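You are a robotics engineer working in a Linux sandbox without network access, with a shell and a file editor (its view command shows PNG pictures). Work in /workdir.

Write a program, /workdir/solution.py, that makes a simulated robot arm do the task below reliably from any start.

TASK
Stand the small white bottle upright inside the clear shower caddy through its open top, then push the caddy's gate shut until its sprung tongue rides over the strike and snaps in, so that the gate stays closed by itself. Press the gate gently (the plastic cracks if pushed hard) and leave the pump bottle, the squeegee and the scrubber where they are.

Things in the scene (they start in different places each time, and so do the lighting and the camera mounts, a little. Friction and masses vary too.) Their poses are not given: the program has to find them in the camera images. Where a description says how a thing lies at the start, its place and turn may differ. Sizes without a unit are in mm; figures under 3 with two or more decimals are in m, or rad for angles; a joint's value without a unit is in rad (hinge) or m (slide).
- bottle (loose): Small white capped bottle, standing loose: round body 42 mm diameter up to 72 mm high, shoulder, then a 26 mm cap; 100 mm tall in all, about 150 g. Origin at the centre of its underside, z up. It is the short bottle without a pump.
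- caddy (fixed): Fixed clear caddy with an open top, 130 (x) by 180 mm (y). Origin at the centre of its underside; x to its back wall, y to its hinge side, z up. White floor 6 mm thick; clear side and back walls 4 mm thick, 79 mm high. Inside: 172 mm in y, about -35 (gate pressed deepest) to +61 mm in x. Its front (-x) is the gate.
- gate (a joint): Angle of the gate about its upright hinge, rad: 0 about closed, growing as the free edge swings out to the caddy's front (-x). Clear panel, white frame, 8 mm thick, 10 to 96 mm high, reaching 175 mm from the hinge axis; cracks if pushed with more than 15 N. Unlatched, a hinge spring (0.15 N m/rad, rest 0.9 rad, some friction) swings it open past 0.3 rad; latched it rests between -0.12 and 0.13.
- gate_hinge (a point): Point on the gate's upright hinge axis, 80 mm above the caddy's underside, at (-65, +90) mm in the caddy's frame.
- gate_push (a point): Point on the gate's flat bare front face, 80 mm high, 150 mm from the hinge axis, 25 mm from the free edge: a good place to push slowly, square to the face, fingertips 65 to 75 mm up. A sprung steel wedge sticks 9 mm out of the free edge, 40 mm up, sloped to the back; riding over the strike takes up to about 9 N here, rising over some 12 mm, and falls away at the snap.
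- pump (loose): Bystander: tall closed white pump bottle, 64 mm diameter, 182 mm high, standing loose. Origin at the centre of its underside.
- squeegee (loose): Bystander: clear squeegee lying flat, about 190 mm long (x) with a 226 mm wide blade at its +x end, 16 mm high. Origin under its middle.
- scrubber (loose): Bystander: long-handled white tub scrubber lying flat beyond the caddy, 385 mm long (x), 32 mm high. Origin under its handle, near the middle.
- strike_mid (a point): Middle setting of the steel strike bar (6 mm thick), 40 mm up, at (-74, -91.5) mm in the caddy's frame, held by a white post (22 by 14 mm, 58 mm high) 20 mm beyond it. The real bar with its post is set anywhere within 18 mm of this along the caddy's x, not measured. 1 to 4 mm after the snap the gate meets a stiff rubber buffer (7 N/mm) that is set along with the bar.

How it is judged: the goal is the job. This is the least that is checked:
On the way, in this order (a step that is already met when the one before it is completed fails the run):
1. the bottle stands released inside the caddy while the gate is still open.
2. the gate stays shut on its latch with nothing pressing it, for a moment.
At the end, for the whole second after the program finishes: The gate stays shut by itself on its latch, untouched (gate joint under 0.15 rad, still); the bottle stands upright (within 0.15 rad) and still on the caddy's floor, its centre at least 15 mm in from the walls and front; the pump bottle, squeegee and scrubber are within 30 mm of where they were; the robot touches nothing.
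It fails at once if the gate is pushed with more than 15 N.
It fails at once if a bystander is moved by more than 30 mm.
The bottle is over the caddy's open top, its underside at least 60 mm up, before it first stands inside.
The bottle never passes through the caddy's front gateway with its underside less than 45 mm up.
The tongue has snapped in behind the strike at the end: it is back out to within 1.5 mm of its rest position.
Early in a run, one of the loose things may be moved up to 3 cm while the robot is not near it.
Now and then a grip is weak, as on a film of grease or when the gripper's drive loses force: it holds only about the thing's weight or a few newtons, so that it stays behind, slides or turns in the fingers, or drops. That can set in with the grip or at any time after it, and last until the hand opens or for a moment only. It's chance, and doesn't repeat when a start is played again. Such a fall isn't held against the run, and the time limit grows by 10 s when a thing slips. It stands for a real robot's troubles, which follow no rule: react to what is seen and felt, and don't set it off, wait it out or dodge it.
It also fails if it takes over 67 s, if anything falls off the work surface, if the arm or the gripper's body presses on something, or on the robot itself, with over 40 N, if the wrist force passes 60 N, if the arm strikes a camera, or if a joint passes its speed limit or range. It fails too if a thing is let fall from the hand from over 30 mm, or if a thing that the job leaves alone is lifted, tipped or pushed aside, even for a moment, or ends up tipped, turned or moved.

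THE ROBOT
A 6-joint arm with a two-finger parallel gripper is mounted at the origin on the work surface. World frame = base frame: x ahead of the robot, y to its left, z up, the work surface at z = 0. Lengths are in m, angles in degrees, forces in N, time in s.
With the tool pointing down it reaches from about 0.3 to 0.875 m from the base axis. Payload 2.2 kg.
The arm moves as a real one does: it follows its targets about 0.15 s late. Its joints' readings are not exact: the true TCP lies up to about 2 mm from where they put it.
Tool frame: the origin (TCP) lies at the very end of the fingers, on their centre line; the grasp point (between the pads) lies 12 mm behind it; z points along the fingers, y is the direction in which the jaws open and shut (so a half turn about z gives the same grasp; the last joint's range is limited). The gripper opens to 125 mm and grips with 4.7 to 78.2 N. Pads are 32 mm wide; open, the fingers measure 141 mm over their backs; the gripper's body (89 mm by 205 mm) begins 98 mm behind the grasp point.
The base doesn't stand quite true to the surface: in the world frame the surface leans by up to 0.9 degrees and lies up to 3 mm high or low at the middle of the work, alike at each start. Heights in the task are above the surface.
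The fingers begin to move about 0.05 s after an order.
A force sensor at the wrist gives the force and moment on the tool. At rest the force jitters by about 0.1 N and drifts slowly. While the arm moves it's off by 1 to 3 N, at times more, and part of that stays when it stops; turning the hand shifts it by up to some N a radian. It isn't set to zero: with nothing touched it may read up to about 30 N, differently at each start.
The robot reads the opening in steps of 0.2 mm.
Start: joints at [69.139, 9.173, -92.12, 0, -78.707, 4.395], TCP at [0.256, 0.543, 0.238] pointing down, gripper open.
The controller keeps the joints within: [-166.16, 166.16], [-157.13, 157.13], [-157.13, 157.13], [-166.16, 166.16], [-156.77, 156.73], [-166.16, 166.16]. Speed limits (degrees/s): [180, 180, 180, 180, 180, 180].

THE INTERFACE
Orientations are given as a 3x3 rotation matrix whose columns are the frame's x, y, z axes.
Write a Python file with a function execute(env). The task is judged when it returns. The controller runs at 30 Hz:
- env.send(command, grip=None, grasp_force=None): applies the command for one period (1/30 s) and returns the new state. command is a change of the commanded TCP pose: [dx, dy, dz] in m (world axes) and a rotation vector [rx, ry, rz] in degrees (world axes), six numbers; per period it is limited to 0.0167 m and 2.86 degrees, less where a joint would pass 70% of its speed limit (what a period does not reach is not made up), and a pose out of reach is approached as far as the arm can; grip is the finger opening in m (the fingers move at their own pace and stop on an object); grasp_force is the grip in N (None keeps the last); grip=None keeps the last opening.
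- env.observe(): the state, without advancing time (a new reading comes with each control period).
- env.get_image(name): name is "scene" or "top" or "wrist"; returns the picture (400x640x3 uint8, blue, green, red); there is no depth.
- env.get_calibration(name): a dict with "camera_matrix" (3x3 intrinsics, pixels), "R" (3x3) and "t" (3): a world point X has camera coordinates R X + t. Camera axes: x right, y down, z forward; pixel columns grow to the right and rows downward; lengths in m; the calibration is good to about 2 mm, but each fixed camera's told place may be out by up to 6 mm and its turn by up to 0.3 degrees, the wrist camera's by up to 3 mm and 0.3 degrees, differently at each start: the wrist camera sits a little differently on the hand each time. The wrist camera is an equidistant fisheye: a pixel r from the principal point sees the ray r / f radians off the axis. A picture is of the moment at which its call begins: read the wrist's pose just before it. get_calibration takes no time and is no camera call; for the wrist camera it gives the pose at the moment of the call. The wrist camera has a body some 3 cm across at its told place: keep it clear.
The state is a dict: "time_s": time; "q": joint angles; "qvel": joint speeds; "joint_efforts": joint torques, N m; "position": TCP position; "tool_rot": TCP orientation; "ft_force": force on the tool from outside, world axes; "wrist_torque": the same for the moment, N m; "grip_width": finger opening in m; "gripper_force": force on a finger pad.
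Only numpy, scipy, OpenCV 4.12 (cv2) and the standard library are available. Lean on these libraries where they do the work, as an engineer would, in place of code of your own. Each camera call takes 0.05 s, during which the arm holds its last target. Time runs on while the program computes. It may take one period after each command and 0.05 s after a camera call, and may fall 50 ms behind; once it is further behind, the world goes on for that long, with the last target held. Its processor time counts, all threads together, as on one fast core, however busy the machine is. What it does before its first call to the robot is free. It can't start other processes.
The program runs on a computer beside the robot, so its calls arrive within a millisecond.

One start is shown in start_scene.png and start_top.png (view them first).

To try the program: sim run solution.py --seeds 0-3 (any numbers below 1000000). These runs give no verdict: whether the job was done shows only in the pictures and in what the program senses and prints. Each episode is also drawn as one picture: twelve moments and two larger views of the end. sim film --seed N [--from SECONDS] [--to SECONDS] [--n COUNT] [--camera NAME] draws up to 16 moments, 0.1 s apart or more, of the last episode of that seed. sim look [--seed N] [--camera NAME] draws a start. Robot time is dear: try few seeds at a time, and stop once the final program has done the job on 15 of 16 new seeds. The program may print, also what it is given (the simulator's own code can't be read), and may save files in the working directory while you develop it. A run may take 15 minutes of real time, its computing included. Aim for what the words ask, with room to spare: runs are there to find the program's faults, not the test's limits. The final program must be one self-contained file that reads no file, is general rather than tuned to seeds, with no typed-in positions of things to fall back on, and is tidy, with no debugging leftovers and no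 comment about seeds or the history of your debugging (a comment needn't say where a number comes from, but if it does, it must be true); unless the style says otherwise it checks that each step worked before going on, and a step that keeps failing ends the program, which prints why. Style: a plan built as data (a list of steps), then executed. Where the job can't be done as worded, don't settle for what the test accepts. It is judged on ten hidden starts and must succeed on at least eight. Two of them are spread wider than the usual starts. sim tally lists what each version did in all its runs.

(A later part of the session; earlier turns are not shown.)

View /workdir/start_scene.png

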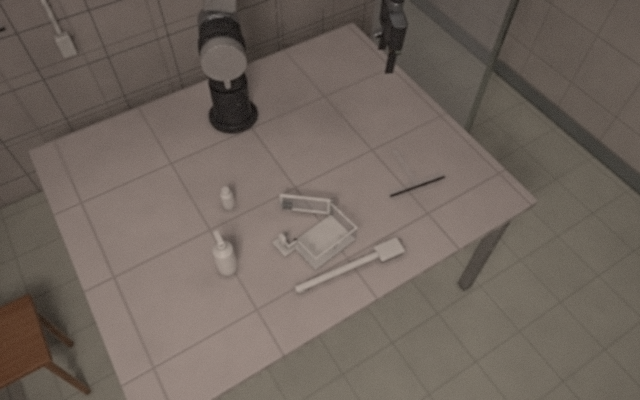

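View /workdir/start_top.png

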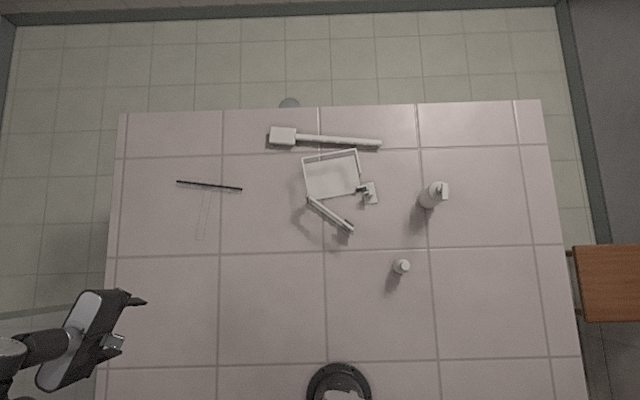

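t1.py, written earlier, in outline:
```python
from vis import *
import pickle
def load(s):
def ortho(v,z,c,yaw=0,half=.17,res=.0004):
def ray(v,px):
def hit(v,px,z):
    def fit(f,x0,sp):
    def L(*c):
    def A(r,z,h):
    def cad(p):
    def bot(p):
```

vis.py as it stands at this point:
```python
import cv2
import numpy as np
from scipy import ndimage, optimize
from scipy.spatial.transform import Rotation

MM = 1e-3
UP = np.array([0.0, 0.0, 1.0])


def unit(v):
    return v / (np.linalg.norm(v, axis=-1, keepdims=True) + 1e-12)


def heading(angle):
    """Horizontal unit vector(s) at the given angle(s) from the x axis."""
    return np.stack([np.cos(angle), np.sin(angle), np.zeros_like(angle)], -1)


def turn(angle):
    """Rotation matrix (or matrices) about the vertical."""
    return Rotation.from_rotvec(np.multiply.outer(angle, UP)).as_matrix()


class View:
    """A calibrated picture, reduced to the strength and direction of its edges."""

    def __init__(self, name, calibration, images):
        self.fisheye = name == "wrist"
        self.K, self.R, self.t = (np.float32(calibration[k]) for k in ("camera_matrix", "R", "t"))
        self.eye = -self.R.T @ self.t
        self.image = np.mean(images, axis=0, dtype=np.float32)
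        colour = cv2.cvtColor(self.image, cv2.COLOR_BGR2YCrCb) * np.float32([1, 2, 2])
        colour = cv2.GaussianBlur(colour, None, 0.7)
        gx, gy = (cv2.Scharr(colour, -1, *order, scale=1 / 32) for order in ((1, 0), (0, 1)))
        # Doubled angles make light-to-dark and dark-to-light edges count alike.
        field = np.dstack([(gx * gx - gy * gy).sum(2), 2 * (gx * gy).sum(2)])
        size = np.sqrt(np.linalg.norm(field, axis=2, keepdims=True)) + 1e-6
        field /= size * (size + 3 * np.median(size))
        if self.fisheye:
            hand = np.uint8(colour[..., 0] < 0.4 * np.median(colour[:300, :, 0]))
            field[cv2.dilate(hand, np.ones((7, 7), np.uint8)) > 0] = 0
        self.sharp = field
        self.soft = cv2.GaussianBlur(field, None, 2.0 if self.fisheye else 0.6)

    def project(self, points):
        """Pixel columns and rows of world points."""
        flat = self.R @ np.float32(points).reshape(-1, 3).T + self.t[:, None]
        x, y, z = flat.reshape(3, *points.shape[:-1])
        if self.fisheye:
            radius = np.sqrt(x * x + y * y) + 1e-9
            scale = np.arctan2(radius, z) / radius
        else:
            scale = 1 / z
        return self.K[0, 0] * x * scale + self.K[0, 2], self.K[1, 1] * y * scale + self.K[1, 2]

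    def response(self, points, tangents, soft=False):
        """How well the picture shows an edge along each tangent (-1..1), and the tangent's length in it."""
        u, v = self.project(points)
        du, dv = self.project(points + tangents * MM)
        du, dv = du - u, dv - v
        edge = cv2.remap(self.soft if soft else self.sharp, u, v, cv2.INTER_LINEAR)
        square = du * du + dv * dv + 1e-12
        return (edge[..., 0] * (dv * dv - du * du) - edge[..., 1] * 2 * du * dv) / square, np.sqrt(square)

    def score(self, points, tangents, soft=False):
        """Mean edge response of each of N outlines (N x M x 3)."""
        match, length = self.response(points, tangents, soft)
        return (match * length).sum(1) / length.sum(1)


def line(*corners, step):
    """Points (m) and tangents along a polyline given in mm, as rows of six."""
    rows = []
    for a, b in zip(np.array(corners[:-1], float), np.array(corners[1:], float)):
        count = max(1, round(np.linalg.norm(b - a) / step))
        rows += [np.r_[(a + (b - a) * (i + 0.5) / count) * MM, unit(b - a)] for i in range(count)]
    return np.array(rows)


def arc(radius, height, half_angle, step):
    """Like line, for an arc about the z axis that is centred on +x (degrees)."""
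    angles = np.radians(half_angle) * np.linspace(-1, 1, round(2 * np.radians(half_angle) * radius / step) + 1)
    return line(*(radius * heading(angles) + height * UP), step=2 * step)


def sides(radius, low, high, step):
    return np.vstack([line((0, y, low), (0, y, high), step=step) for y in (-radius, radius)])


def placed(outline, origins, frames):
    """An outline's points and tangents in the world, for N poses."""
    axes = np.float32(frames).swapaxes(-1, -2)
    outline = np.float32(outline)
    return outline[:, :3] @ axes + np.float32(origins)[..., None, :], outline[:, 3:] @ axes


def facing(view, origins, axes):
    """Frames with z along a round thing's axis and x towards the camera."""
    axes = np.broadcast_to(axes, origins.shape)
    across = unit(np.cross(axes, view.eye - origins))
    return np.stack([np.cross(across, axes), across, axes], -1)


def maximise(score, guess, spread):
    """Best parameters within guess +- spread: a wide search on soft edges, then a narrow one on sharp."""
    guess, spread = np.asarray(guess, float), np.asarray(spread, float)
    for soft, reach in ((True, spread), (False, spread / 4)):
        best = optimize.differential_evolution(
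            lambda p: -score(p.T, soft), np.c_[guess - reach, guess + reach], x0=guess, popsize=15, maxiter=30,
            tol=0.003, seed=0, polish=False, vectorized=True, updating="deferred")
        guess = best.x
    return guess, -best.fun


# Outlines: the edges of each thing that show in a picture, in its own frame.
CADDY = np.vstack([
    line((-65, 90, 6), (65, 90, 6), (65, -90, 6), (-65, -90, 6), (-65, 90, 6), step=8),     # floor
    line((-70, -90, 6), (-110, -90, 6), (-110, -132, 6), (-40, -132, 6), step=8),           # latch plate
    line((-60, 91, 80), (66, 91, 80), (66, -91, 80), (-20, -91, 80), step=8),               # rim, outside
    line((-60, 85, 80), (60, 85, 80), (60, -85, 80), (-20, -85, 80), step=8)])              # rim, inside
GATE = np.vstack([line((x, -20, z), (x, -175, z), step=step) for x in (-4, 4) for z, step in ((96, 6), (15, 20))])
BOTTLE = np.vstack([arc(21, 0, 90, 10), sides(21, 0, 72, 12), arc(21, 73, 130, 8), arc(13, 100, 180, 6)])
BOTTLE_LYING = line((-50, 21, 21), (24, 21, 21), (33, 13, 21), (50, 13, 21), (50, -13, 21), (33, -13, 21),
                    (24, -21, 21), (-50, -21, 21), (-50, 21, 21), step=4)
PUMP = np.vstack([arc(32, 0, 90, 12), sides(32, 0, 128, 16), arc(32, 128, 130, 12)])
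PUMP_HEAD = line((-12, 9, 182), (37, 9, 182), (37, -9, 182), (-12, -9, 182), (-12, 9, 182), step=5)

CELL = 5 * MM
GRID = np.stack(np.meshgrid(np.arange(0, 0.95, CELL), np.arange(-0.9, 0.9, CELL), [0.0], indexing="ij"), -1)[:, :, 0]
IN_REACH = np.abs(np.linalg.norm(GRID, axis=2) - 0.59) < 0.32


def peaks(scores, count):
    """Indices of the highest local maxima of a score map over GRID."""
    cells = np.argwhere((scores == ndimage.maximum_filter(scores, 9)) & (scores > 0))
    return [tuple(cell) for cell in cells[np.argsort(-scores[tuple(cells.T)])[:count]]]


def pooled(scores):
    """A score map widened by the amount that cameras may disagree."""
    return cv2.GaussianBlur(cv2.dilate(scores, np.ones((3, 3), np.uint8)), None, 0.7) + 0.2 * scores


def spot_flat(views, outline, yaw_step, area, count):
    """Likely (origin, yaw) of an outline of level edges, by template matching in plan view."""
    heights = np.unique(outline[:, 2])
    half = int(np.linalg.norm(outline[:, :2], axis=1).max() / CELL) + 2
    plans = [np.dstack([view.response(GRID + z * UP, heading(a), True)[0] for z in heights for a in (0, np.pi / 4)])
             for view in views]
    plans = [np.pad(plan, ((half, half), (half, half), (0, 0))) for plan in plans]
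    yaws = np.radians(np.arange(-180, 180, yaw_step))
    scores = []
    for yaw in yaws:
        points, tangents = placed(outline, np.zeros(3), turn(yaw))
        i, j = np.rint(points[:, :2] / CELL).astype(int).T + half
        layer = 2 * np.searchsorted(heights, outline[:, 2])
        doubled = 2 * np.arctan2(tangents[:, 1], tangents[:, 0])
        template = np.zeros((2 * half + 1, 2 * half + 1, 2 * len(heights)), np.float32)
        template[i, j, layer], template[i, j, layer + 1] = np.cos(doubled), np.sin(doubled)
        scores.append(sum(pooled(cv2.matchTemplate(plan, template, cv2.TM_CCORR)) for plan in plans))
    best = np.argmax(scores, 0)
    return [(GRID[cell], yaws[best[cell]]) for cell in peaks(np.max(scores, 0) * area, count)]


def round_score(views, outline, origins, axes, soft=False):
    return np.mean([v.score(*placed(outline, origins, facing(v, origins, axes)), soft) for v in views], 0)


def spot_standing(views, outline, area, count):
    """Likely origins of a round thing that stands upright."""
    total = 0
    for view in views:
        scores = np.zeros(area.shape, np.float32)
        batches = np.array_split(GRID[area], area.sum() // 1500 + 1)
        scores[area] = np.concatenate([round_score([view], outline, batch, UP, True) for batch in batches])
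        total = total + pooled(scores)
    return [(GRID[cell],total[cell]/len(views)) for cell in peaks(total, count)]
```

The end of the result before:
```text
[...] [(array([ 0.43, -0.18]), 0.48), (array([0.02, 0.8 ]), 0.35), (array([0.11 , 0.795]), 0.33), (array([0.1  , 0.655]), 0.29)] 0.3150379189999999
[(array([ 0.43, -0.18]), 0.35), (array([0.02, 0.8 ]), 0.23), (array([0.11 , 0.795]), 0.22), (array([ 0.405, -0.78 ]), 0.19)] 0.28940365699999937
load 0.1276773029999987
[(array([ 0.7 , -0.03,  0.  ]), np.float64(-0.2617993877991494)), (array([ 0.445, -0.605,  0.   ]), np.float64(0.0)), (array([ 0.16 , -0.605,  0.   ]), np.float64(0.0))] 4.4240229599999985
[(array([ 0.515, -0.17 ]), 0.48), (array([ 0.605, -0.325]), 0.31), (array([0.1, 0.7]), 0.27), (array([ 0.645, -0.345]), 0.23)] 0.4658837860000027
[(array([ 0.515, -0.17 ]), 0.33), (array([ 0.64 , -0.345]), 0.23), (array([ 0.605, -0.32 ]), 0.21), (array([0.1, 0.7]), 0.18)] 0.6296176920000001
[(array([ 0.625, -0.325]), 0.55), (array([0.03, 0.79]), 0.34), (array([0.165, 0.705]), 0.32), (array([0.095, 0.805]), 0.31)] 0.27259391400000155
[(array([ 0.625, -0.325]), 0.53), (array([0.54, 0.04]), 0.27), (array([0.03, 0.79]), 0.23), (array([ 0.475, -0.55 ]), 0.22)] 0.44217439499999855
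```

```bash
cd /workdir; cat > t3.py <<'E'
from t1 import *
def crop(v,c,items,h=32,k=5):
    u,w=v.project(np.array([c]));u,w=int(u[0]),int(w[0])
    im=cv2.getRectSubPix(v.image,(2*h+1,2*h+1),(u,w));im=np.clip((im-50)*1.9,0,255).astype(np.uint8)
    im=cv2.resize(im,(320,320),interpolation=cv2.INTER_CUBIC);k=320/(2*h+1)
    for P,col in items:
        for a,b in zip(*v.project(P.reshape(-1,3))): cv2.circle(im,(int((a-u+h+.5)*k),int((b-w+h+.5)*k)),1,col,-1)
    return im
if __name__=='__main__':
  rows=[]
  for s,a,b in((1,(635,-230),(659,-243)),(2,(495,-190),(509,-187)),(3,(645,-195),(666,-199)),(4,(515,-170),(543,-179))):
    V=load(s);raw,_=pickle.load(open(f'data/s{s}.pkl','rb'));V.append(View('scene',raw[11][1],[raw[11][2]]))
    o=[np.array([[*p,0]])*MM for p in(a,b)]
    rows.append(np.hstack([crop(v,o[1][0]+.05*UP,[(placed(BOTTLE,q,facing(v,q,UP))[0],c) for q,c in zip(o,((0,0,255),(0,200,0)))],h=45 if v.fisheye else 22) for v in V]))
  cv2.imwrite('z.png',np.vstack(rows))
E
python3 t3.py
```

View /workdir/z.png

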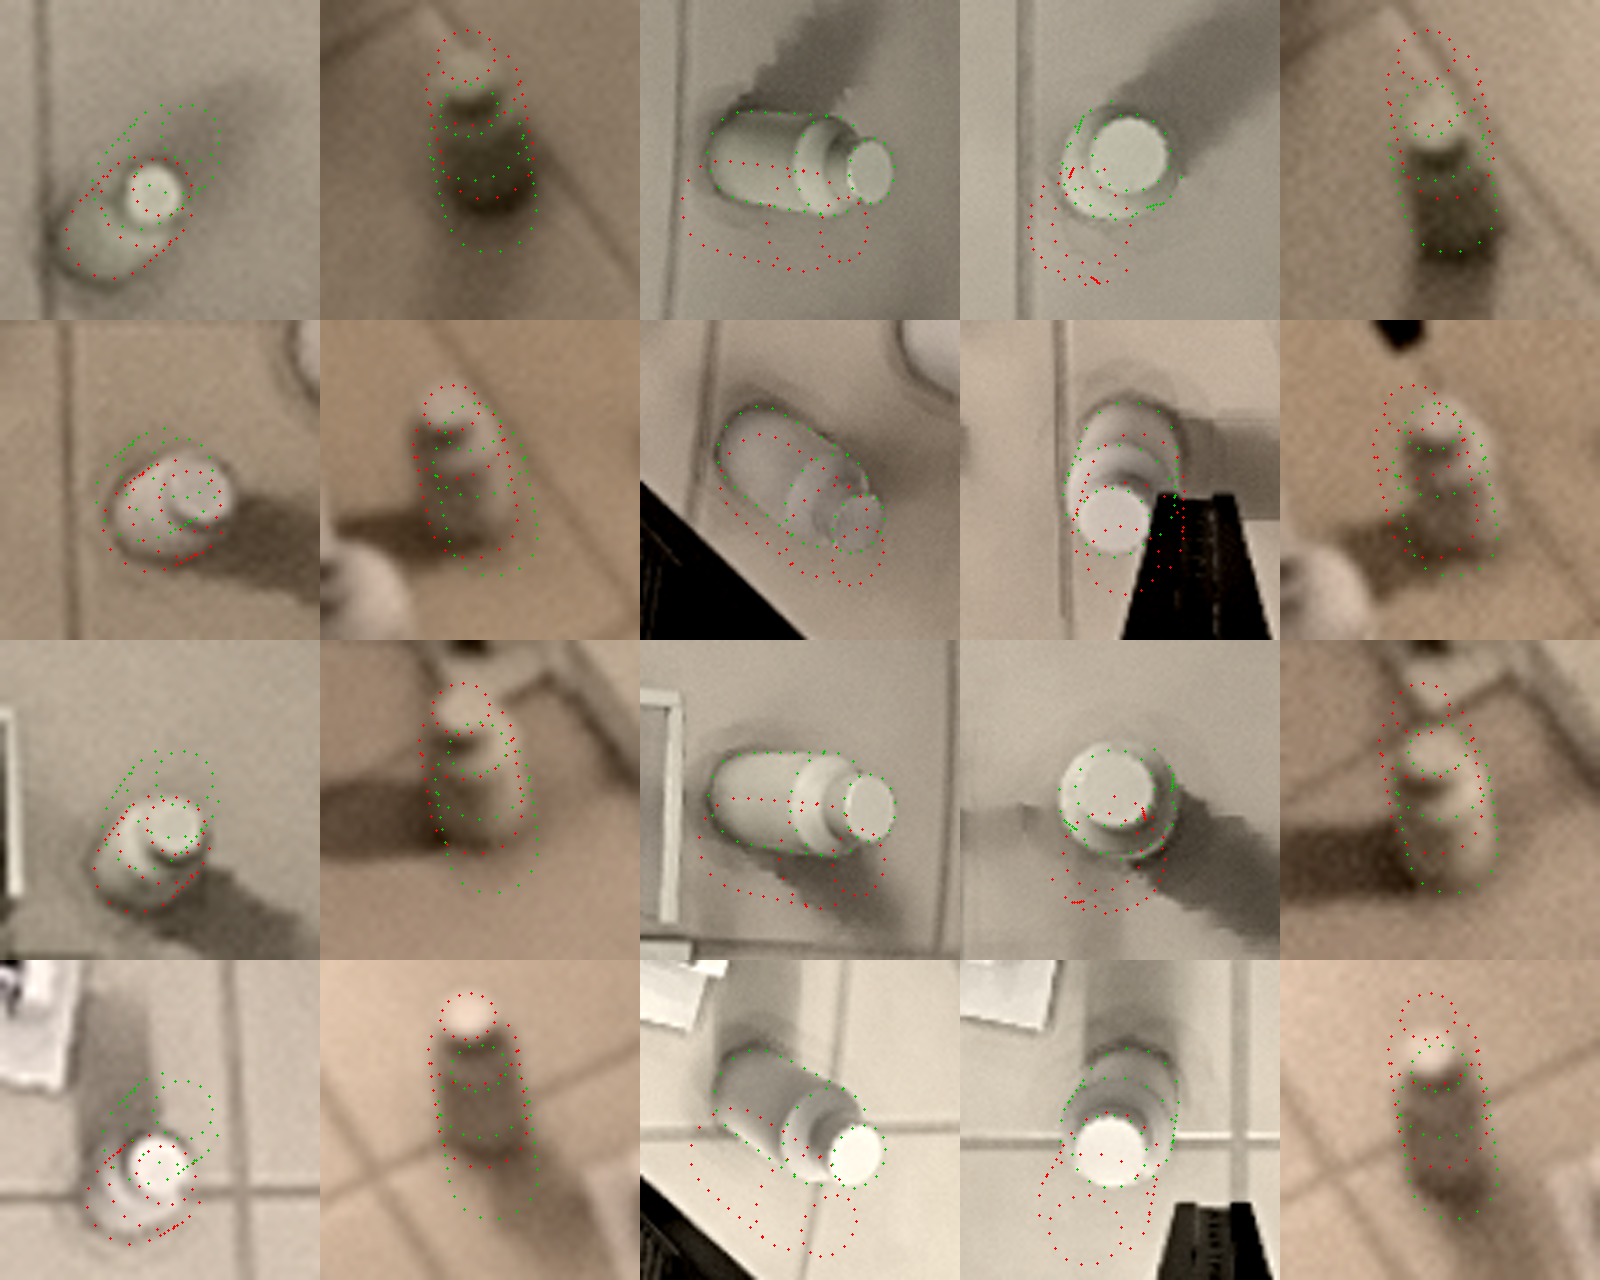

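```bash
cd /workdir; cat > kin.py <<'E'
import numpy as np,pickle,itertools
from scipy.spatial.transform import Rotation as Ro
np.set_printoptions(precision=4,suppress=True)
S=[s for k in (1,2,3,4) for _,s in pickle.load(open(f'data/s{k}.pkl','rb'))[1]]
Q=np.array([s['q'] for s in S]);P=np.array([s['position'] for s in S]);R=np.array([s['tool_rot'] for s in S])
def chain(sg):
    out=[np.tile(np.eye(3),(len(Q),1,1))]
    for i,a in enumerate('zyyzyz'): out.append(out[-1]@Ro.from_euler(a,sg[i]*Q[:,i],degrees=True).as_matrix())
    return out
r=sorted(((chain(sg)[-1].swapaxes(1,2)@R).std(0).max(),sg) for sg in itertools.product((1,-1),repeat=6));print(r[:3])
C=chain(r[0][1]);print((C[-1].swapaxes(1,2)@R).mean(0))
cols=[(0,2),(1,0),(1,1),(2,0),(2,2),(3,0),(3,2),(4,0),(4,1),(5,0),(5,2),(6,0),(6,1)]
A=np.stack([C[i][:,:,j].ravel() for i,j in cols],1)
x,res,_,sv=np.linalg.lstsq(A,P.ravel());print(list(zip(cols,x.round(4).tolist())),res,sv)
v=pickle.load(open('data/s1.pkl','rb'))[0][6];print(v[1]['R']@v[3]['tool_rot'])
E
python3 kin.py
```

```text
[(np.float64(2.587214045614676e-16), (1, 1, -1, 1, -1, 1)), (np.float64(0.0052934477772292035), (1, 1, -1, -1, -1, 1)), (np.float64(0.016896872958022464), (1, -1, 1, -1, 1, 1))]
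[[-1. -0. -0.]
 [ 0. -1.  0.]
 [-0.  0.  1.]]
[((0, 2), 0.3396), ((1, 0), -0.0), ((1, 1), 0.0159), ((2, 0), 0.0), ((2, 2), 0.4041), ((3, 0), -0.0), ((3, 2), 0.5444), ((4, 0), -0.0), ((4, 1), -0.0618), ((5, 0), -0.0), ((5, 2), 0.3934), ((6, 0), -0.0), ((6, 1), -0.0)] [0.] [51.1177 49.1301 38.779   3.1508  2.9238  1.2463  1.1511  0.1653  0.1599
  0.036   0.0314  0.0153  0.0146]
[[ 0.0008  1.      0.0003]
 [-0.9678  0.0009 -0.2516]
 [-0.2516 -0.0001  0.9678]]
```

```bash
cd /workdir; cat > solution.py <<'E'
"""Stand the small bottle in the shower caddy, then push the caddy's gate onto its latch.

Things are located by fitting their 3D outlines to picture edges: roughly with the fixed cameras, then finely with
the wrist camera. Contacts are made under force guard. The job itself is the list PLAN at the end of the file.
Units are m, rad, s and N, except where mm or degrees are named.
"""
from collections import Counter, namedtuple
from itertools import product

import cv2
import numpy as np
from scipy import fft, ndimage, optimize
from scipy.spatial.transform import Rotation

MM = 1e-3
UP = np.array([0.0, 0.0, 1.0])
PERIOD = 1 / 30

TRAVEL_HEIGHT = 0.24        # fingertips pass over the pump bottle
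OPENING = 72 * MM           # jaws on their way around the bottle
GRIP_FORCE = 30.0
BUMP_FORCE = 10.0           # an unplanned contact
TOUCHDOWN_FORCE = 3.5
GATE_FORCE_LIMIT = 11.5     # the gate cracks at 15
LATCHED_ANGLE = 0.15
MIN_SCORE = 0.25            # least edge score that counts as having seen a thing


class StepFailed(Exception):
    """A step's own check did not pass."""


def require(condition, complaint):
    if not condition:
        raise StepFailed(complaint)


# ---------------------------------------------------------------- geometry

def unit(v):
    return v / (np.linalg.norm(v, axis=-1, keepdims=True) + 1e-12)


def heading(angle):
    """Level unit vector(s) at the given angle(s) from the x axis."""
    return np.stack([np.cos(angle), np.sin(angle), np.zeros_like(angle)], -1)


def turn(angle):
    """Rotation matrix (or matrices) about the vertical."""
    return Rotation.from_rotvec(np.multiply.outer(angle, UP)).as_matrix()


def bearing(v):
    return np.arctan2(v[..., 1], v[..., 0])


def level_distance(a, b):
    return np.linalg.norm(a[..., :2] - b[..., :2], axis=-1)


def tool_frame(pose):
    """Orientation of a tool pose. A pose is [x, y, z, tilt about x, tilt about y, yaw], tilted from straight down."""
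    return Rotation.from_rotvec([pose[3], pose[4], 0]).as_matrix() @ turn(pose[5]) @ np.diag([1, -1, -1])


def tool_pose(position, frame):
    """The inverse of tool_frame, with the yaw unwound towards the middle of the last joint's range."""
    axis = np.cross(-UP, frame[:, 2])
    tilt = unit(axis) * np.arctan2(np.linalg.norm(axis), -frame[2, 2])
    outward = bearing(position)
    ahead = turn(-outward) @ Rotation.from_rotvec(-tilt).as_matrix() @ frame[:, 0]
    return np.r_[position, tilt[:2], outward + bearing(ahead)]


def shifted(pose, offset):
    return np.r_[pose[:3] + offset, pose[3:]]


def at_height(pose, height):
    return shifted(pose, (height - pose[2]) * UP)


def line(*corners, step):
    """Points (m) and tangents along a polyline given in mm, as rows of six."""
    rows = []
    for a, b in zip(np.array(corners[:-1], float), np.array(corners[1:], float)):
        count = max(1, round(np.linalg.norm(b - a) / step))
        rows += [np.r_[(a + (b - a) * (i + 0.5) / count) * MM, unit(b - a)] for i in range(count)]
    return np.array(rows)


def arc(radius, height, half_degrees, step):
    """Like line, for an arc about the z axis that is centred on +x."""
    half = np.radians(half_degrees)
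    angles = np.linspace(-half, half, round(2 * half * radius / step) + 1)
    return line(*(radius * heading(angles) + height * UP), step=2 * step)


def flanks(radius, height, step):
    """Like line, for the two sides of a cylinder seen from +x."""
    return np.vstack([line((0, y, 0), (0, y, height), step=step) for y in (-radius, radius)])


def placed(outline, origins, frames):
    """An outline's points and tangents in the world, for one placing or many."""
    axes, outline = np.float32(frames).swapaxes(-1, -2), np.float32(outline)
    return outline[:, :3] @ axes + np.float32(origins)[..., None, :], outline[:, 3:] @ axes


# ---------------------------------------------------------------- shapes, each in its own frame

# Edges that show in pictures. Round things have x towards the camera.
CADDY = np.vstack([
    line((-65, 90, 6), (65, 90, 6), (65, -90, 6), (-65, -90, 6), (-65, 90, 6), step=8),     # floor
    line((-70, -90, 6), (-110, -90, 6), (-110, -132, 6), (-40, -132, 6), step=8),           # latch plate
    line((-60, 91, 80), (66, 91, 80), (66, -91, 80), (-20, -91, 80), step=8),               # rim, outside
    line((-60, 85, 80), (60, 85, 80), (60, -85, 80), (-20, -85, 80), step=8)])              # rim, inside
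GATE = np.vstack([line((x, -20, z), (x, -175, z), step=step) for x in (-4, 4) for z, step in ((96, 6), (15, 20))])
BOTTLE = np.vstack([arc(21, 0, 90, 10), flanks(21, 72, 12), arc(21, 73, 130, 8), arc(13, 100, 180, 6)])
BOTTLE_LYING = line((-50, 21, 21), (24, 21, 21), (33, 13, 21), (50, 13, 21), (50, -13, 21), (33, -13, 21),
                    (24, -21, 21), (-50, -21, 21), (-50, 21, 21), step=4)
PUMP = np.vstack([arc(32, 0, 90, 12), flanks(32, 128, 16), arc(32, 128, 130, 12)])
PUMP_HEAD = line((-12, 9, 182), (37, 9, 182), (37, -9, 182), (-12, -9, 182), (-12, 9, 182), step=5)
HINGE = np.array([-65, 90, 0]) * MM

# Surfaces that the hand keeps clear of.
CADDY_SOLID = np.vstack(
    [line((-65, 88, z), (63, 88, z), (63, -88, z), (-22, -88, z), step=10) for z in (20, 50, 80)]
    + [line((-25, -75, z), (-103, -88, z), (-103, -122, z), (-25, -122, z), (-25, -75, z), step=10) for z in (20, 58)])
GATE_SOLID = np.vstack([line((x, 5, z), (x, -186, z), step=10) for x, z in ((0, 20), (12, 50), (0, 75), (0, 98))])
PUMP_SOLID = np.vstack([arc(32, z, 180, 10) for z in (20, 50, 80, 105, 132)] + [arc(15, 158, 180, 10)])
PUMP_HEAD_SOLID = np.vstack([PUMP_HEAD, PUMP_HEAD - [0, 0, 12 * MM, 0, 0, 0]])

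# Boxes (low corner, high corner) in the tool frame.
HAND = np.array([[(-45, -103, -200), (45, 103, -105)],      # gripper body
                 [(45, -30, -235), (102, 30, -180)],        # camera
                 [(-55, -55, -400), (55, 55, -200)]]) * MM  # wrist
OPEN_FINGERS = np.array([[(-17, -46, -105), (17, 46, 0)]]) * MM


def clearance(pose, boxes, points):
    """Least distance from the points to the boxes at a tool pose; negative where they overlap."""
    local = ((points - pose[:3]) @ tool_frame(pose))[:, None]
    outside = np.maximum(boxes[:, 0] - local, local - boxes[:, 1])
    return (np.linalg.norm(np.maximum(outside, 0), axis=2) + np.minimum(outside.max(2), 0)).min()


def within_reach(pose):
    """Whether the arm takes a pose with the hand off the surface and the joints away from limits and singularities."""
    shoulder_height, upper_arm, forearm, hand_length = 0.34, 0.404, 0.544, 0.393
    frame = tool_frame(pose)
    wrist = pose[:3] - hand_length * frame[:, 2] - shoulder_height * UP
    span = np.linalg.norm(wrist)
    if not 0.3 < span < 0.9 or pose[2] + (HAND * frame[2]).min(1).sum(1).min() < 25 * MM:
        return False
    pitch = np.arccos(wrist[2] / span) + np.arccos((forearm**2 + span**2 - upper_arm**2) / (2 * forearm * span))
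    bend = Rotation.from_euler("ZY", [bearing(wrist), pitch]).inv() * Rotation.from_matrix(frame @ turn(np.pi))
    q4, q5, q6 = bend.as_euler("ZYZ", degrees=True)
    yaw = np.degrees(pose[5] - bearing(pose))
    return abs(q4) < 100 and 25 < q5 < 135 and abs(q6) < 145 and abs(yaw) < 145 and abs(q6 + yaw) < 150


# ---------------------------------------------------------------- vision

class View:
    """A calibrated picture, reduced to the strength and direction of its edges."""

    def __init__(self, name, calibration, images):
        self.fisheye = name == "wrist"
        self.K, self.R, self.t = (np.float32(calibration[key]) for key in ("camera_matrix", "R", "t"))
        self.eye = -self.R.T @ self.t
        colour = cv2.cvtColor(np.mean(images, axis=0, dtype=np.float32), cv2.COLOR_BGR2YCrCb)
        colour = cv2.GaussianBlur(colour, None, 0.7)
        gx, gy = (cv2.Scharr(colour, -1, *order) for order in ((1, 0), (0, 1)))
        weights = np.float32([[1, 4, 4]])
        # Doubled angles make light-to-dark and dark-to-light edges count alike.
        cos2, sin2 = cv2.transform(gx * gx - gy * gy, weights), cv2.transform(2 * gx * gy, weights)
        strength = np.sqrt(cv2.magnitude(cos2, sin2)) + 1e-6
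        gain = 1 / (strength * (strength + 3 * np.median(strength[::3, ::3])))
        if self.fisheye:
            black_hand = np.uint8(colour[..., 0] < 0.4 * np.median(colour[:300:3, ::3, 0]))
            gain[cv2.dilate(black_hand, np.ones((7, 7), np.uint8)) > 0] = 0
        self.sharp = cv2.merge([cos2 * gain, sin2 * gain])
        self.soft = cv2.GaussianBlur(self.sharp, None, 2.0 if self.fisheye else 0.6)

    def project(self, points):
        """Pixel columns and rows of world points."""
        x, y, z = (self.R @ np.float32(points).reshape(-1, 3).T + self.t[:, None]).reshape(3, *points.shape[:-1])
        if self.fisheye:
            radius = np.sqrt(x * x + y * y) + 1e-9
            scale = np.arctan2(radius, z) / radius
        else:
            scale = 1 / z
        return self.K[0, 0] * x * scale + self.K[0, 2], self.K[1, 1] * y * scale + self.K[1, 2]

    def response(self, points, tangents, soft):
        """How well the picture shows an edge along each tangent (-1 to 1), and how long the tangent looks."""
        u, v = self.project(points)
        du, dv = self.project(points + tangents * MM)
        du, dv = du - u, dv - v
        edge = cv2.remap(self.soft if soft else self.sharp, u, v, cv2.INTER_LINEAR)
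        square = du * du + dv * dv + 1e-12
        return (edge[..., 0] * (dv * dv - du * du) - edge[..., 1] * 2 * du * dv) / square, np.sqrt(square)

    def score(self, outline, origins, frames, soft):
        """Mean edge response along an outline, for each of many placings."""
        match, length = self.response(*placed(outline, origins, frames), soft)
        return (match * length).sum(1) / length.sum(1)

    def facing(self, origins, axes):
        """Frames with z along a round thing's axis and x towards this camera."""
        axes = np.broadcast_to(axes, origins.shape)
        across = unit(np.cross(axes, self.eye - origins))
        return np.stack([np.cross(across, axes), across, axes], -1)


def turned_score(views, outline, origins, yaws, soft=False):
    return np.mean([view.score(outline, origins, turn(yaws), soft) for view in views], 0)


def round_score(views, outline, origins, axes, soft=False):
    return np.mean([view.score(outline, origins, view.facing(origins, axes), soft) for view in views], 0)


def maximise(score, guess, spread):
    """Best (score, parameters) near a guess: a wide search on blurred edges, then a narrow one on sharp edges."""
    guess, spread = np.asarray(guess, float), np.asarray(spread, float)
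    for soft, reach, population in ((True, spread, 40), (False, spread / 4, 12)):
        best = optimize.differential_evolution(
            lambda p: -score(p.T, soft), np.c_[guess - reach, guess + reach], x0=guess, popsize=population,
            maxiter=15, tol=0.005, seed=0, polish=False, vectorized=True, updating="deferred")
        guess = best.x
    return -best.fun, guess


CELL = 5 * MM
GRID = np.stack(np.meshgrid(np.arange(0, 0.95, CELL), np.arange(-0.9, 0.9, CELL), 0.0, indexing="ij"), -1)[:, :, 0]
WORKSPACE = np.abs(np.linalg.norm(GRID, axis=2) - 0.59) < 0.32


def widened(scores):
    """A score map over GRID with its peaks widened, because the cameras disagree a little."""
    return cv2.GaussianBlur(cv2.dilate(scores, np.ones((3, 3), np.uint8)), None, 0.7) + 0.2 * scores


def peaks(scores, area, count):
    """The cells of the highest local maxima of a score map within an area."""
    cells = np.argwhere((scores == ndimage.maximum_filter(scores, 9)) & area)
    return [tuple(cell) for cell in cells[np.argsort(-scores[tuple(cells.T)])[:count]]]


def spot_level(views, outline, yaw_count, area, count):
    """The likeliest (origin, yaw) of an outline of level edges, by correlation in plan view."""
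    heights, layer = np.unique(outline[:, 2], return_inverse=True)
    size = [fft.next_fast_len(n + 32, True) for n in area.shape]
    plans = [fft.rfft2([view.response(GRID + z * UP, heading(a), True)[0] for z in heights for a in (0, np.pi / 4)],
                       size) for view in views]
    yaws = np.linspace(-np.pi, np.pi, yaw_count, endpoint=False)
    scores = []
    for points, tangents in zip(*placed(outline, np.zeros(3), turn(yaws))):
        i, j = np.rint(points[:, :2] / CELL).astype(int).T
        template = np.zeros((2 * len(heights), *size), np.float32)
        template[2 * layer, i, j] = np.cos(2 * bearing(tangents))
        template[2 * layer + 1, i, j] = np.sin(2 * bearing(tangents))
        spectrum = fft.rfft2(template).conj()
        total = sum(widened(fft.irfft2((plan * spectrum).sum(0), size)) for plan in plans)
        scores.append(total[:area.shape[0], :area.shape[1]])
    scores = np.array(scores)
    return [(GRID[i, j], yaws[scores[:, i, j].argmax()]) for i, j in peaks(scores.max(0), area, count)]


def spot_standing(views, outline, area, count):
    """The likeliest origins of a round thing that stands upright."""
    batches = np.array_split(GRID[area], area.sum() // 1500 + 1)
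    total = 0
    for view in views:
        scores = np.zeros(area.shape, np.float32)
        scores[area] = np.concatenate([round_score([view], outline, batch, UP, True) for batch in batches])
        total = total + widened(scores)
    return [GRID[cell] for cell in peaks(total, area, count)]


Sighting = namedtuple("Sighting", "score base axis")


def fit_standing(views, outline, origin, spread):
    score, base = maximise(lambda p, soft: round_score(views, outline, p, UP, soft), origin, np.multiply(spread, MM))
    return Sighting(score, base, UP)


def fit_lying_bottle(views, origin, yaw):
    def placing(p):
        return p[..., :3] - 50 * MM * heading(p[..., 3]), heading(p[..., 3])

    score, best = maximise(lambda p, soft: round_score(views, BOTTLE, *placing(p), soft),
                           [*origin[:2], 23 * MM, yaw], [14 * MM, 14 * MM, 9 * MM, 0.25])
    return Sighting(score, *placing(best))


def search_bottle(views, area, may_lie):
    """Candidates for the bottle within an area, best first."""
    found = [fit_standing(views, BOTTLE, origin, (12, 12, 9)) for origin in spot_standing(views, BOTTLE, area, 3)]
    if may_lie:
        found += [fit_lying_bottle(views, origin, yaw + flip)
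                  for origin, yaw in spot_level(views, BOTTLE_LYING, 24, area, 3) for flip in (0, np.pi)]
    return sorted(found, key=lambda sighting: -sighting.score)


# ---------------------------------------------------------------- robot

class Robot:
    """Smooth, optionally guarded moves, and the sensors."""

    def __init__(self, env):
        self.env = env
        self.state = env.observe()
        self.target = self.start = self.pose

    @property
    def pose(self):
        return tool_pose(np.array(self.state["position"]), np.array(self.state["tool_rot"]))

    @property
    def force(self):
        return np.array(self.state["ft_force"])

    @property
    def opening(self):
        return self.state["grip_width"]

    def command(self, pose):
        spin = Rotation.from_matrix(tool_frame(pose) @ tool_frame(self.target).T).as_rotvec(degrees=True)
        self.state = self.env.send(np.r_[pose[:3] - self.target[:3], spin])
        self.target = pose

    def hold(self, seconds):
        """Stay still; returns the force at the end of the wait."""
        forces = []
        for _ in range(round(seconds / PERIOD)):
            self.command(self.target)
            forces.append(self.force)
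        return np.mean(forces[-3:], 0)

    def settle(self):
        """Come to rest in free air, where the true target can be read off the arm."""
        self.hold(0.3)
        self.target = self.pose

    def follow(self, path, seconds, until=None):
        """Ease along path(0..1). Stops where the arm is and returns True once until() holds."""
        for phase in np.linspace(0, 1, int(seconds / PERIOD) + 2)[1:]:
            self.command(path(phase * phase * (3 - 2 * phase)))
            if until and until():
                self.command(np.r_[self.pose[:3], self.target[3:]])
                return True
        return False

    def move(self, pose, speed=0.31, until=None):
        """A straight move at the given mean speed."""
        start, change = self.target, pose - self.target
        distance = np.linalg.norm(change[:3])
        seconds = max(distance / speed, 1.5 * np.sqrt(distance), np.linalg.norm(change[3:] * [1.2, 1.2, 1.05]))
        return self.follow(lambda share: start + share * change, seconds, until)

    def approach(self, pose, speed):
        """A move from rest among obstacles, which backs out if it meets one."""
        start, free = self.target, self.force
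        if self.move(pose, speed, until=lambda: np.linalg.norm(self.force - free) > BUMP_FORCE):
            self.move(start, speed)
            raise StepFailed("the hand met something on its way")

    def rise(self):
        if self.target[2] < TRAVEL_HEIGHT - 20 * MM:
            self.move(at_height(self.target, TRAVEL_HEIGHT))

    def set_jaws(self, opening):
        self.state = self.env.send(np.zeros(6), grip=opening, grasp_force=GRIP_FORCE)

    def look(self, name, exposures=2):
        return View(name, self.env.get_calibration(name), [self.env.get_image(name) for _ in range(exposures)])

    def look_down(self, point, yaw):
        """A wrist view from travel height, with the camera just short of the point."""
        self.rise()
        position = point - 0.13 * heading(yaw)
        position = np.clip(np.linalg.norm(position[:2]), 0.33, 0.8) * heading(bearing(position))
        self.move(np.r_[position + TRAVEL_HEIGHT * UP, 0, 0, yaw])
        self.settle()
        return self.look("wrist")

    def look_from_both_sides(self, point):
        """Two wrist views of a point, from its left and its right, the nearer first."""
        yaw = bearing(point)
        stations = [point + side * 0.1 * heading(yaw + np.pi / 2) for side in (1, -1)]
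        return [self.look_down(p, yaw) for p in sorted(stations, key=lambda p: level_distance(p, self.target))]


# ---------------------------------------------------------------- what is known, and choices made from it

class Job:
    """What the steps have found out so far."""

    def __init__(self, env):
        self.robot = Robot(env)
        self.fixed_views = None
        self.caddy = self.caddy_yaw = self.gate_angle = None
        self.pump = self.spout_yaw = None
        self.bottle = None          # latest Sighting, in the world
        self.first_stand = None     # where the bottle stood at first
        self.ruled_out = []         # places where the bottle proved not to be
        self.held = None            # (base, axis) of the bottle in the tool frame
        self.set_down_pose = None

    @property
    def hinge(self):
        return self.caddy + turn(self.caddy_yaw) @ HINGE

    @property
    def bottle_touched(self):
        return self.first_stand is not None

    def say(self, text):
        print(f"{self.robot.state['time_s']:5.1f} s  {text}")

    def pump_points(self):
        return np.vstack([placed(solid, self.pump, turn(self.spout_yaw))[0] for solid in (PUMP_SOLID, PUMP_HEAD_SOLID)])

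    def obstacles(self):
        return np.vstack([placed(CADDY_SOLID, self.caddy, turn(self.caddy_yaw))[0], self.pump_points(),
                          placed(GATE_SOLID, self.hinge, turn(self.caddy_yaw - self.gate_angle))[0]])

    def free_area(self):
        return WORKSPACE & (level_distance(GRID, self.pump) > 48 * MM)

    def well_inside(self, base):
        """Whether a bottle standing here is in the caddy, clear of the walls and of the gate's swing."""
        x, y, _ = (base - self.caddy) @ turn(self.caddy_yaw) / MM
        return -12 < x < 43 and abs(y) < 67

    def bottle_stowed(self):
        return self.bottle.axis[2] > 0.99 and self.well_inside(self.bottle.base)

    def measure_gate(self, views):
        angles = np.arange(-0.2, 1.5, 0.004)
        scores = turned_score(views, GATE, self.hinge, self.caddy_yaw - angles)
        require(scores.max() > MIN_SCORE, "the gate cannot be made out")
        self.gate_angle = angles[scores.argmax()]
        self.say(f"gate at {self.gate_angle:.3f} rad (match {scores.max():.2f})")

    def measure_pump(self, views):
        pump = fit_standing(views, PUMP, self.pump * [1, 1, 0], (40, 40, 6))
        if pump.score > MIN_SCORE:
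            self.pump = pump.base
            yaws = np.radians(np.arange(0, 360, 3))
            self.spout_yaw = yaws[turned_score(views, PUMP_HEAD, self.pump, yaws, True).argmax()]
        self.say(f"pump {pump.base.round(3)} {pump.score:.2f} {self.spout_yaw}")
        return pump.score > MIN_SCORE


def roomiest(job, options):
    """The best of (penalty, pose) options for the hand: clear of everything first, cheap second. None if none fits."""
    points, boxes = job.obstacles(), np.vstack([HAND, OPEN_FINGERS])
    options = [(penalty + 0.5 * np.linalg.norm((pose - job.robot.target)[3:]), pose) for penalty, pose in options]
    best, least = None, np.inf
    for penalty, pose in sorted(options, key=lambda option: option[0]):
        if penalty < least and within_reach(pose):
            room = clearance(pose, boxes, points)
            cost = penalty + (max(0, 28 * MM - room) / (10 * MM)) ** 2
            if room > 6 * MM and cost < least:
                best, least = pose, cost
    return best


def hand_frames(approach, across):
    """Both tool orientations with the fingers along approach and the jaws along across."""
    return [np.column_stack([np.cross(y, approach), y, approach]) for y in (across, -across)]


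def choose_grasp(job):
    """A standing bottle is taken from above. A lying one is taken aslant from its cap end, so it can be stood up."""
    _, base, axis = job.bottle
    options = []
    if axis[2] > 0.5:
        for height, tilt, yaw in product((36, 52), (0, -0.35, 0.35), bearing(base) + np.arange(-2.4, 2.5, 0.2)):
            pose = np.r_[base + height * MM * UP, tilt * heading(yaw + np.pi / 2)[:2], yaw]
            options.append((height / 30 + 4 * abs(tilt), pose))
    else:
        for tilt in np.radians([45, 38, 30, 22]):
            approach = -np.cos(tilt) * UP - np.sin(tilt) * axis
            depth = 16 * MM * (1 - np.sin(tilt)) / np.cos(tilt)     # keeps the pads' low corners 5 mm up
            options += [(-4 * tilt, tool_pose(base + 45 * MM * axis + depth * approach, frame))
                        for frame in hand_frames(approach, np.cross(UP, axis))]
    return roomiest(job, options)


def choose_set_down(job):
    """A pose that stands the held bottle in the caddy or, if the hand is too slanted for that, on the surface."""
    base, axis = job.held
    frame = tool_frame(job.robot.target)
    righted = Rotation.align_vectors(UP, frame @ axis)[0].as_matrix() @ frame
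    frames = turn(np.radians(np.arange(0, 360, 15))) @ righted
    inside = [(abs(y) / 20, job.caddy + turn(job.caddy_yaw) @ [14, y, 6] * MM) for y in (0, -40, 40)]
    outside = [(0, job.first_stand)]
    for spots in (inside, outside):
        pose = roomiest(job, [(penalty, tool_pose(spot - f @ base, f)) for penalty, spot in spots for f in frames])
        if pose is not None:
            return pose
    return None


def choose_route(job, goal):
    """Poses that carry the bottle over the caddy's walls: straight, else around the pump bottle, else over it."""
    start, (base, axis) = job.robot.target, job.held
    ends = np.array([base + 21 * MM * axis, base + 79 * MM * axis])
    boxes = np.vstack([HAND, OPEN_FINGERS, [[ends.min(0) - 21 * MM, ends.max(0) + 21 * MM]]])
    points = job.obstacles()
    low = job.caddy[2] + 125 * MM + np.linalg.norm(base)
    first, last = at_height(start, low), at_height(goal, low)
    needed = min(20 * MM, *(clearance(pose, boxes, points) - 2 * MM for pose in (first, last)))
    aside = unit(np.cross(UP, (last - first)[:3]))
    detours = [[shifted((first + last) / 2, offset * aside)] for offset in (0.06, -0.06, 0.13, -0.13)]
    for route in ([first, *via, last] for via in [[], *detours]):
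        poses = np.vstack([np.linspace(a, b, 10) for a, b in zip(route, route[1:])])
        if all(clearance(pose, boxes, points) > needed for pose in poses) and all(map(within_reach, route[1:-1])):
            return route
    return [shifted(pose, 90 * MM * UP) for pose in (first, last)]


def choose_push(job):
    """Pose of the shut fingers on the gate's push point as a function of the gate's angle.

    The hand leans towards the hinge as far as its body needs to miss the pump bottle."""
    def pose(angle, lean):
        yaw = job.caddy_yaw - angle
        tip = job.hinge + turn(yaw) @ [-20, -150 - 10 * lean, 70] * MM
        return np.r_[tip, -lean * heading(yaw)[:2], yaw]

    pump, sweep = job.pump_points(), np.linspace(-0.15, job.gate_angle + 0.15, 12)
    best = max((0, 0.2, 0.4), key=lambda lean: min(25 * MM, *(clearance(pose(a, lean), HAND, pump) for a in sweep)))
    return lambda angle: pose(angle, best)


# ---------------------------------------------------------------- handling the bottle

def grip_lost(robot):
    return robot.opening < 20 * MM


def measure_slip(job):
    """Update where the bottle sits in the fingers; returns how far its base has moved since the last look."""
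    robot = job.robot
    position, frame = robot.pose[:3], tool_frame(robot.pose)
    base, axis = job.held
    job.bottle = job.bottle._replace(base=position + frame @ base)
    require(not grip_lost(robot), "the bottle has left the fingers")
    view = robot.look("wrist", 1)
    sideways = np.cross([0, 1, 0], axis)

    def placing(p):
        slide, drift, twist = p.T[..., None]
        twisted = np.cos(twist) * axis + np.sin(twist) * sideways
        return base + (70 * MM - slide) * axis + drift * sideways - 70 * MM * twisted, twisted

    def score(p, soft):
        bases, axes = placing(p)
        return round_score([view], BOTTLE, position + bases @ frame.T, axes @ frame.T, soft)

    unmoved, u = maximise(score, [0, 0, 0], [4 * MM, 3 * MM, 0.03])
    moved, change = maximise(score, [25 * MM, 0, 0], [30 * MM, 10 * MM, 0.3])
    job.say(f"hold {unmoved:.2f} {u.round(4)} {moved:.2f} {change.round(4)} w {robot.opening:.4f} f {robot.state['gripper_force']:.1f}")
    if moved < max(unmoved + 0.05, 0.6 * MIN_SCORE):
        return 0.0
    job.held = placing(change)
    slip = np.linalg.norm(job.held[0] - base)
    job.say(f"the bottle has slipped {slip / MM:.0f} mm in the fingers")
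    return slip


def lower_and_release(job, pose):
    """Lower the bottle until it is felt to stand, let go, and draw the fingers out."""
    robot = job.robot
    free = robot.hold(0.1)
    landed = False
    if robot.target[2] > pose[2] + 12 * MM:
        landed = robot.move(shifted(pose, 8 * MM * UP), 0.1,
                            until=lambda: robot.force[2] - free[2] > 2 * TOUCHDOWN_FORCE or grip_lost(robot))
    while not landed and robot.target[2] > pose[2] - 15 * MM:
        robot.command(shifted(robot.target, -0.015 * PERIOD * UP))
        landed = robot.force[2] - free[2] > TOUCHDOWN_FORCE or grip_lost(robot)
    robot.command(at_height(robot.target, robot.pose[2]))
    job.bottle = job.bottle._replace(base=pose[:3] + tool_frame(pose) @ job.held[0])
    release(job)


def release(job):
    robot = job.robot
    robot.set_jaws(OPENING)
    robot.hold(0.35)
    robot.move(shifted(robot.target, -70 * MM * tool_frame(robot.target)[:, 2]))
    job.held = None


# ---------------------------------------------------------------- steps

def survey(job):
    """Find the caddy and the pump bottle roughly."""
    views = job.fixed_views = [job.robot.look(name, 3) for name in ("top", "scene")]
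    [(job.caddy, job.caddy_yaw)] = spot_level(views, CADDY, 72, WORKSPACE, 1)
    clear = (level_distance(GRID, job.caddy) > 0.1) & (level_distance(GRID, job.robot.start) > 0.35)
    [job.pump] = spot_standing(views, PUMP, WORKSPACE & clear, 1)
    require(job.measure_pump(views[:1]), "the pump bottle cannot be made out")


def spot_bottle(job):
    """Find the bottle roughly, with the arm out of the fixed cameras' way."""
    robot = job.robot
    if job.bottle_touched:
        robot.rise()
        robot.move(at_height(robot.start, TRAVEL_HEIGHT))
        job.fixed_views = [robot.look(name, 3) for name in ("top", "scene")]
    area = job.free_area() & (level_distance(GRID, robot.start) > 0.35)
    for place in job.ruled_out:
        area &= level_distance(GRID, place) > 60 * MM
    job.bottle = search_bottle(job.fixed_views, area, job.bottle_touched)[0]
    job.say(f"spot {job.bottle}")


def measure_caddy(job):
    """Fit the caddy and its gate in two wrist views."""
    job.robot.set_jaws(0.125)
    views = job.robot.look_from_both_sides(job.caddy)
    score, best = maximise(lambda p, soft: turned_score(views, CADDY, p[:, :3], p[:, 3], soft),
                           [*job.caddy[:2], 0, job.caddy_yaw], [20 * MM, 20 * MM, 9 * MM, 0.12])
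    require(score > 1.6 * MIN_SCORE, "the caddy is not where it seemed to be")
    job.caddy, job.caddy_yaw = best[:3], best[3]
    job.say(f"caddy at {job.caddy.round(3)}, turned {job.caddy_yaw:.2f} rad (match {score:.2f})")
    job.measure_gate(views)


def measure_bottle(job):
    """Search around the bottle's last known place in two wrist views. It or the pump bottle may have been moved."""
    robot, around = job.robot, job.bottle.base
    if job.held is not None:
        release(job)
    robot.rise()
    robot.set_jaws(0.125)
    views = robot.look_from_both_sides(around)
    if not job.measure_pump(views):
        job.measure_pump([robot.look("scene")])
    bottle = search_bottle(views, job.free_area() & (level_distance(GRID, around) < 0.25), job.bottle_touched)[0]
    if bottle.score <= MIN_SCORE:
        job.ruled_out.append(around)
        raise StepFailed("the bottle is not where it seemed to be")
    job.bottle = bottle
    job.say(f"bottle {'stands' if bottle.axis[2] else 'lies'} at {bottle.base.round(3)} (match {bottle.score:.2f})")


def grasp_bottle(job):
    robot = job.robot
    grasp = choose_grasp(job)
    require(grasp is not None, "there is no room for the hand at the bottle")
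    job.say(f"grasp {grasp.round(3)} room {clearance(grasp, np.vstack([HAND, OPEN_FINGERS]), job.obstacles()):.3f}")
    ready = shifted(grasp, -80 * MM * tool_frame(grasp)[:, 2])
    robot.set_jaws(OPENING)
    robot.move(at_height(ready, TRAVEL_HEIGHT))
    robot.move(ready, 0.2)
    robot.settle()
    if job.bottle.axis[2]:
        close_up = fit_standing([robot.look("wrist")], BOTTLE, job.bottle.base, (10, 10, 0.5))
        job.say(f"close {close_up}")
        require(close_up.score > 0.8 * MIN_SCORE, "the bottle is not under the hand")
        grasp, job.bottle = shifted(grasp, close_up.base - job.bottle.base), close_up
    if not job.bottle_touched:
        job.first_stand = job.bottle.base
    robot.approach(grasp, 0.1)
    robot.hold(0.1)
    robot.set_jaws(0.0)
    robot.hold(0.5)
    frame = tool_frame(robot.pose)
    job.held = (job.bottle.base - robot.pose[:3]) @ frame * [1, 0, 1], unit(job.bottle.axis @ frame * [1, 0, 1])
    require(abs(robot.opening - 42 * MM) < 5 * MM, f"the jaws shut to {robot.opening / MM:.0f} mm, not on the bottle")


def lift_bottle(job):
    """Lift the bottle off its stand and see that it has come along; if it slides, put it back."""
    robot, grasp = job.robot, job.robot.target
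    robot.move(shifted(grasp, 20 * MM * UP), 0.05)
    robot.hold(0.2)
    if measure_slip(job) > 5 * MM:
        lower_and_release(job, shifted(grasp, 10 * MM * UP))
        raise StepFailed("the grip does not hold the bottle")


def carry_bottle(job):
    """Bring the bottle upright to above the place where it is to stand."""
    robot = job.robot
    for _ in range(3):
        job.set_down_pose = choose_set_down(job)
        if job.set_down_pose is None:
            lower_and_release(job, at_height(robot.target, 30 * MM))
            raise StepFailed("the bottle cannot be stood up from this grip")
        for pose in choose_route(job, job.set_down_pose):
            robot.move(pose, 0.16, until=lambda: grip_lost(robot))
            robot.hold(0.2)
            if measure_slip(job) > 5 * MM:
                break
        else:
            return


def stand_bottle(job):
    """Set the bottle down and see that it stands in the caddy."""
    robot = job.robot
    lower_and_release(job, job.set_down_pose)
    robot.set_jaws(0.125)
    view = robot.look_down(job.bottle.base - 60 * MM * heading(job.caddy_yaw), job.caddy_yaw)
    confirm_bottle(job, view)
    job.measure_gate([view])


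def confirm_bottle(job, view):
    bottle = fit_standing([view], BOTTLE, job.bottle.base, (20, 20, 1))
    require(bottle.score > MIN_SCORE, "the bottle does not stand where it was put")
    job.bottle = bottle
    require(job.bottle_stowed(), "the bottle stands, but not yet well inside the caddy")
    job.say(f"bottle stands in the caddy (match {bottle.score:.2f}) {(bottle.base - job.caddy) @ turn(job.caddy_yaw) / MM}")


def push_gate(job):
    """Swing the gate up to the strike, then feel it through the snap until it meets the buffer."""
    robot, push_pose = job.robot, choose_push(job)
    lever, spring_force = 0.15, 0.8
    start, angle = job.gate_angle + 0.14, min(0.28, job.gate_angle + 0.1)
    robot.set_jaws(0.0)
    robot.move(at_height(push_pose(start), TRAVEL_HEIGHT))
    robot.approach(push_pose(start), 0.15)
    robot.follow(lambda share: push_pose(start + share * (angle - start)), 2.0 * (start - angle))
    free = robot.hold(0.4)

    forces, peak, trough = [0.0], 0.0, None
    while angle > -0.2:
        forces.append(spring_force + (free - robot.force) @ heading(job.caddy_yaw - angle))
        force = np.mean(forces[-2:])
        peak = max(peak, force)
        if trough is not None:
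            trough = min(trough, force)
        elif peak > 3.5 and force < peak - 2.0:
            trough = force
        if forces[-1] > GATE_FORCE_LIMIT or trough is not None and force > max(trough + 3.0, 6.0):
            break
        angle -= (0.005 if peak > 2.5 else 0.015) * PERIOD / lever
        robot.command(push_pose(angle))
    robot.command(push_pose(angle + 0.01))
    robot.move(push_pose(angle + 0.15), 0.04)
    job.say(f"gate pressed with at most {max(forces):.1f} N; snap {'not felt' if trough is None else 'felt'} {angle:.3f}")


def confirm_latch(job):
    """With the hand away, see that the gate stays shut by itself."""
    job.robot.rise()
    job.robot.set_jaws(0.125)
    job.measure_gate([job.robot.look_down(job.caddy - 60 * MM * heading(job.caddy_yaw + 1.2), job.caddy_yaw)])
    require(job.gate_angle < LATCHED_ANGLE, "the gate has not stayed shut")


def confirm_result(job):
    confirm_bottle(job, job.robot.look("wrist"))


# A step that fails sends the plan back to its `resume` step. A step is passed over if its `skip_if` holds.
Step = namedtuple("Step", "action resume attempts skip_if", defaults=[None])
PLAN = [
    Step(survey, resume=survey, attempts=3),
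    Step(spot_bottle, resume=spot_bottle, attempts=2),
    Step(measure_caddy, resume=survey, attempts=2, skip_if=lambda job: job.gate_angle is not None),
    Step(measure_bottle, resume=spot_bottle, attempts=4),
    Step(grasp_bottle, resume=measure_bottle, attempts=4, skip_if=Job.bottle_stowed),
    Step(lift_bottle, resume=measure_bottle, attempts=4, skip_if=lambda job: job.held is None),
    Step(carry_bottle, resume=measure_bottle, attempts=3, skip_if=lambda job: job.held is None),
    Step(stand_bottle, resume=measure_bottle, attempts=4, skip_if=lambda job: job.held is None),
    Step(push_gate, resume=confirm_latch, attempts=3),
    Step(confirm_latch, resume=push_gate, attempts=3),
    Step(confirm_result, resume=confirm_result, attempts=2),
]


def execute(env):
    job, failures, index = Job(env), Counter(), 0
    while index < len(PLAN):
        step = PLAN[index]
        try:
            if not (step.skip_if and step.skip_if(job)):
                step.action(job)
                job.say(f"{step.action.__name__}: done")
            index += 1
        except StepFailed as reason:
            failures[index] += 1
            job.say(f"{step.action.__name__}: failed, {reason}")
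            if failures[index] == step.attempts:
                job.say(f"giving up after {step.attempts} failures of this step")
                job.robot.rise()
                return
            index = [other.action for other in PLAN].index(step.resume)
    job.say("the bottle stands in the caddy and the gate is latched")
E
cat > mk.sh <<'E'
# builds dev.py = solution + recorder (+ optional extra file)
{ cat solution.py; cat <<'F'

import pickle
class Rec:
    def __init__(s,e): s.e=e;s.log=[];s.views=[];s.hook=None
    def observe(s): return s.e.observe()
    def get_calibration(s,n):
        c=s.e.get_calibration(n);s.views.append((n,c,[],s.e.observe()));return c
    def get_image(s,n):
        i=s.e.get_image(n);s.views[-1][2].append(i);return i
    def send(s,c,**k):
        if HOOK: k=HOOK(s,k)
        r=s.e.send(c,**k);s.log.append((c,r));return r
HOOK=None
_ex=execute;_ji=Job.__init__;JOBS=[]
def _init(s,e): _ji(s,e);JOBS.append(s)
Job.__init__=_init
def execute(env):
    r=Rec(env)
    try: _ex(r)
    finally:
        j=JOBS[-1];key=int(abs(r.views[0][1]['t'][0])*1e6);print('KEY',key)
        pickle.dump((r.views,r.log,dict(caddy=j.caddy,yaw=j.caddy_yaw,pump=j.pump,first=j.first_stand)),open(f'data/k{key}.pkl','wb'))
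F
[ -n "$2" ] && cat $2; } > dev.py
sim run dev.py --seeds $1 > out.txt; cat out.txt
awk '/^seed [0-9]+:/{s=$2+0} /KEY/{print "mv data/k"$2".pkl data/r"s".pkl"}' out.txt | sh
E
bash mk.sh 2
```

```text
seed 2: ran (29.62 s, 0.53 s of it while the program computed)
  peaks (forces smoothed over 0.04 s; joint_speed as a share of its limit): {'wrist_N': 9.77, 'joint_speed': 0.46}
  printed:
      0.0 s  pump [ 0.579 -0.294 -0.005] 0.60 2.827433388230814
      0.0 s  survey: done
      0.0 s  spot Sighting(score=np.float64(0.4188638925552368), base=array([ 0.49706088, -0.19234971,  0.00928424]), axis=array([0., 0., 1.]))
      0.0 s  spot_bottle: done
      3.7 s  caddy at [ 0.615  0.041 -0.   ], turned -0.21 rad (match 0.73)
      3.7 s  gate at 0.792 rad (match 0.73)
      3.7 s  measure_caddy: done
      5.7 s  pump [ 0.572 -0.294 -0.005] 0.42 2.8797932657906435
      5.7 s  bottle stands at [ 0.51  -0.187 -0.005] (match 0.56)
      5.7 s  measure_bottle: done
      5.7 s  grasp [ 0.51  -0.187  0.031  0.     0.    -0.551] room 0.027
      7.5 s  close Sighting(score=np.float64(0.608481228351593), base=array([ 0.50862259, -0.18540766, -0.00499631]), axis=array([0., 0., 1.]))
      9.1 s  grasp_bottle: done
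      9.7 s  hold 0.35 [-0.0006  0.0002  0.0159] 0.37 [-0.0045 -0.0022 -0.0086] w 0.0414 f 30.0
      9.7 s  lift_bottle: done
     10.7 s  hold 0.33 [-0.0025 -0.001  -0.0087] 0.31 [ 0.0495 -0.004  -0.2257] w 0.0414 f 30.0
     12.5 s  hold 0.38 [-0.0003  0.0004  0.011 ] 0.39 [-0.0053 -0.0024 -0.0137] w 0.0414 f 30.0
     12.5 s  carry_bottle: done
     16.9 s  bottle stands in the caddy (match 0.64) [14.92554754 -1.24171959  6.43356514]
     16.9 s  gate at 0.800 rad (match 0.79)
     16.9 s  stand_bottle: done
     26.8 s  gate pressed with at most 7.0 N; snap felt -0.072
     26.8 s  push_gate: done
     28.1 s  gate at -0.016 rad (match 0.76)
     28.1 s  confirm_latch: done
     28.1 s  bottle stands in the caddy (match 0.65) [15.09815515 -1.20370216  5.53207003]
     28.1 s  confirm_result: done
     28.1 s  the bottle stands in the caddy and the gate is latched
    KEY 66302
seed 2 drawn, picture: /workdir/pics/film_6_2.png
1 run
```

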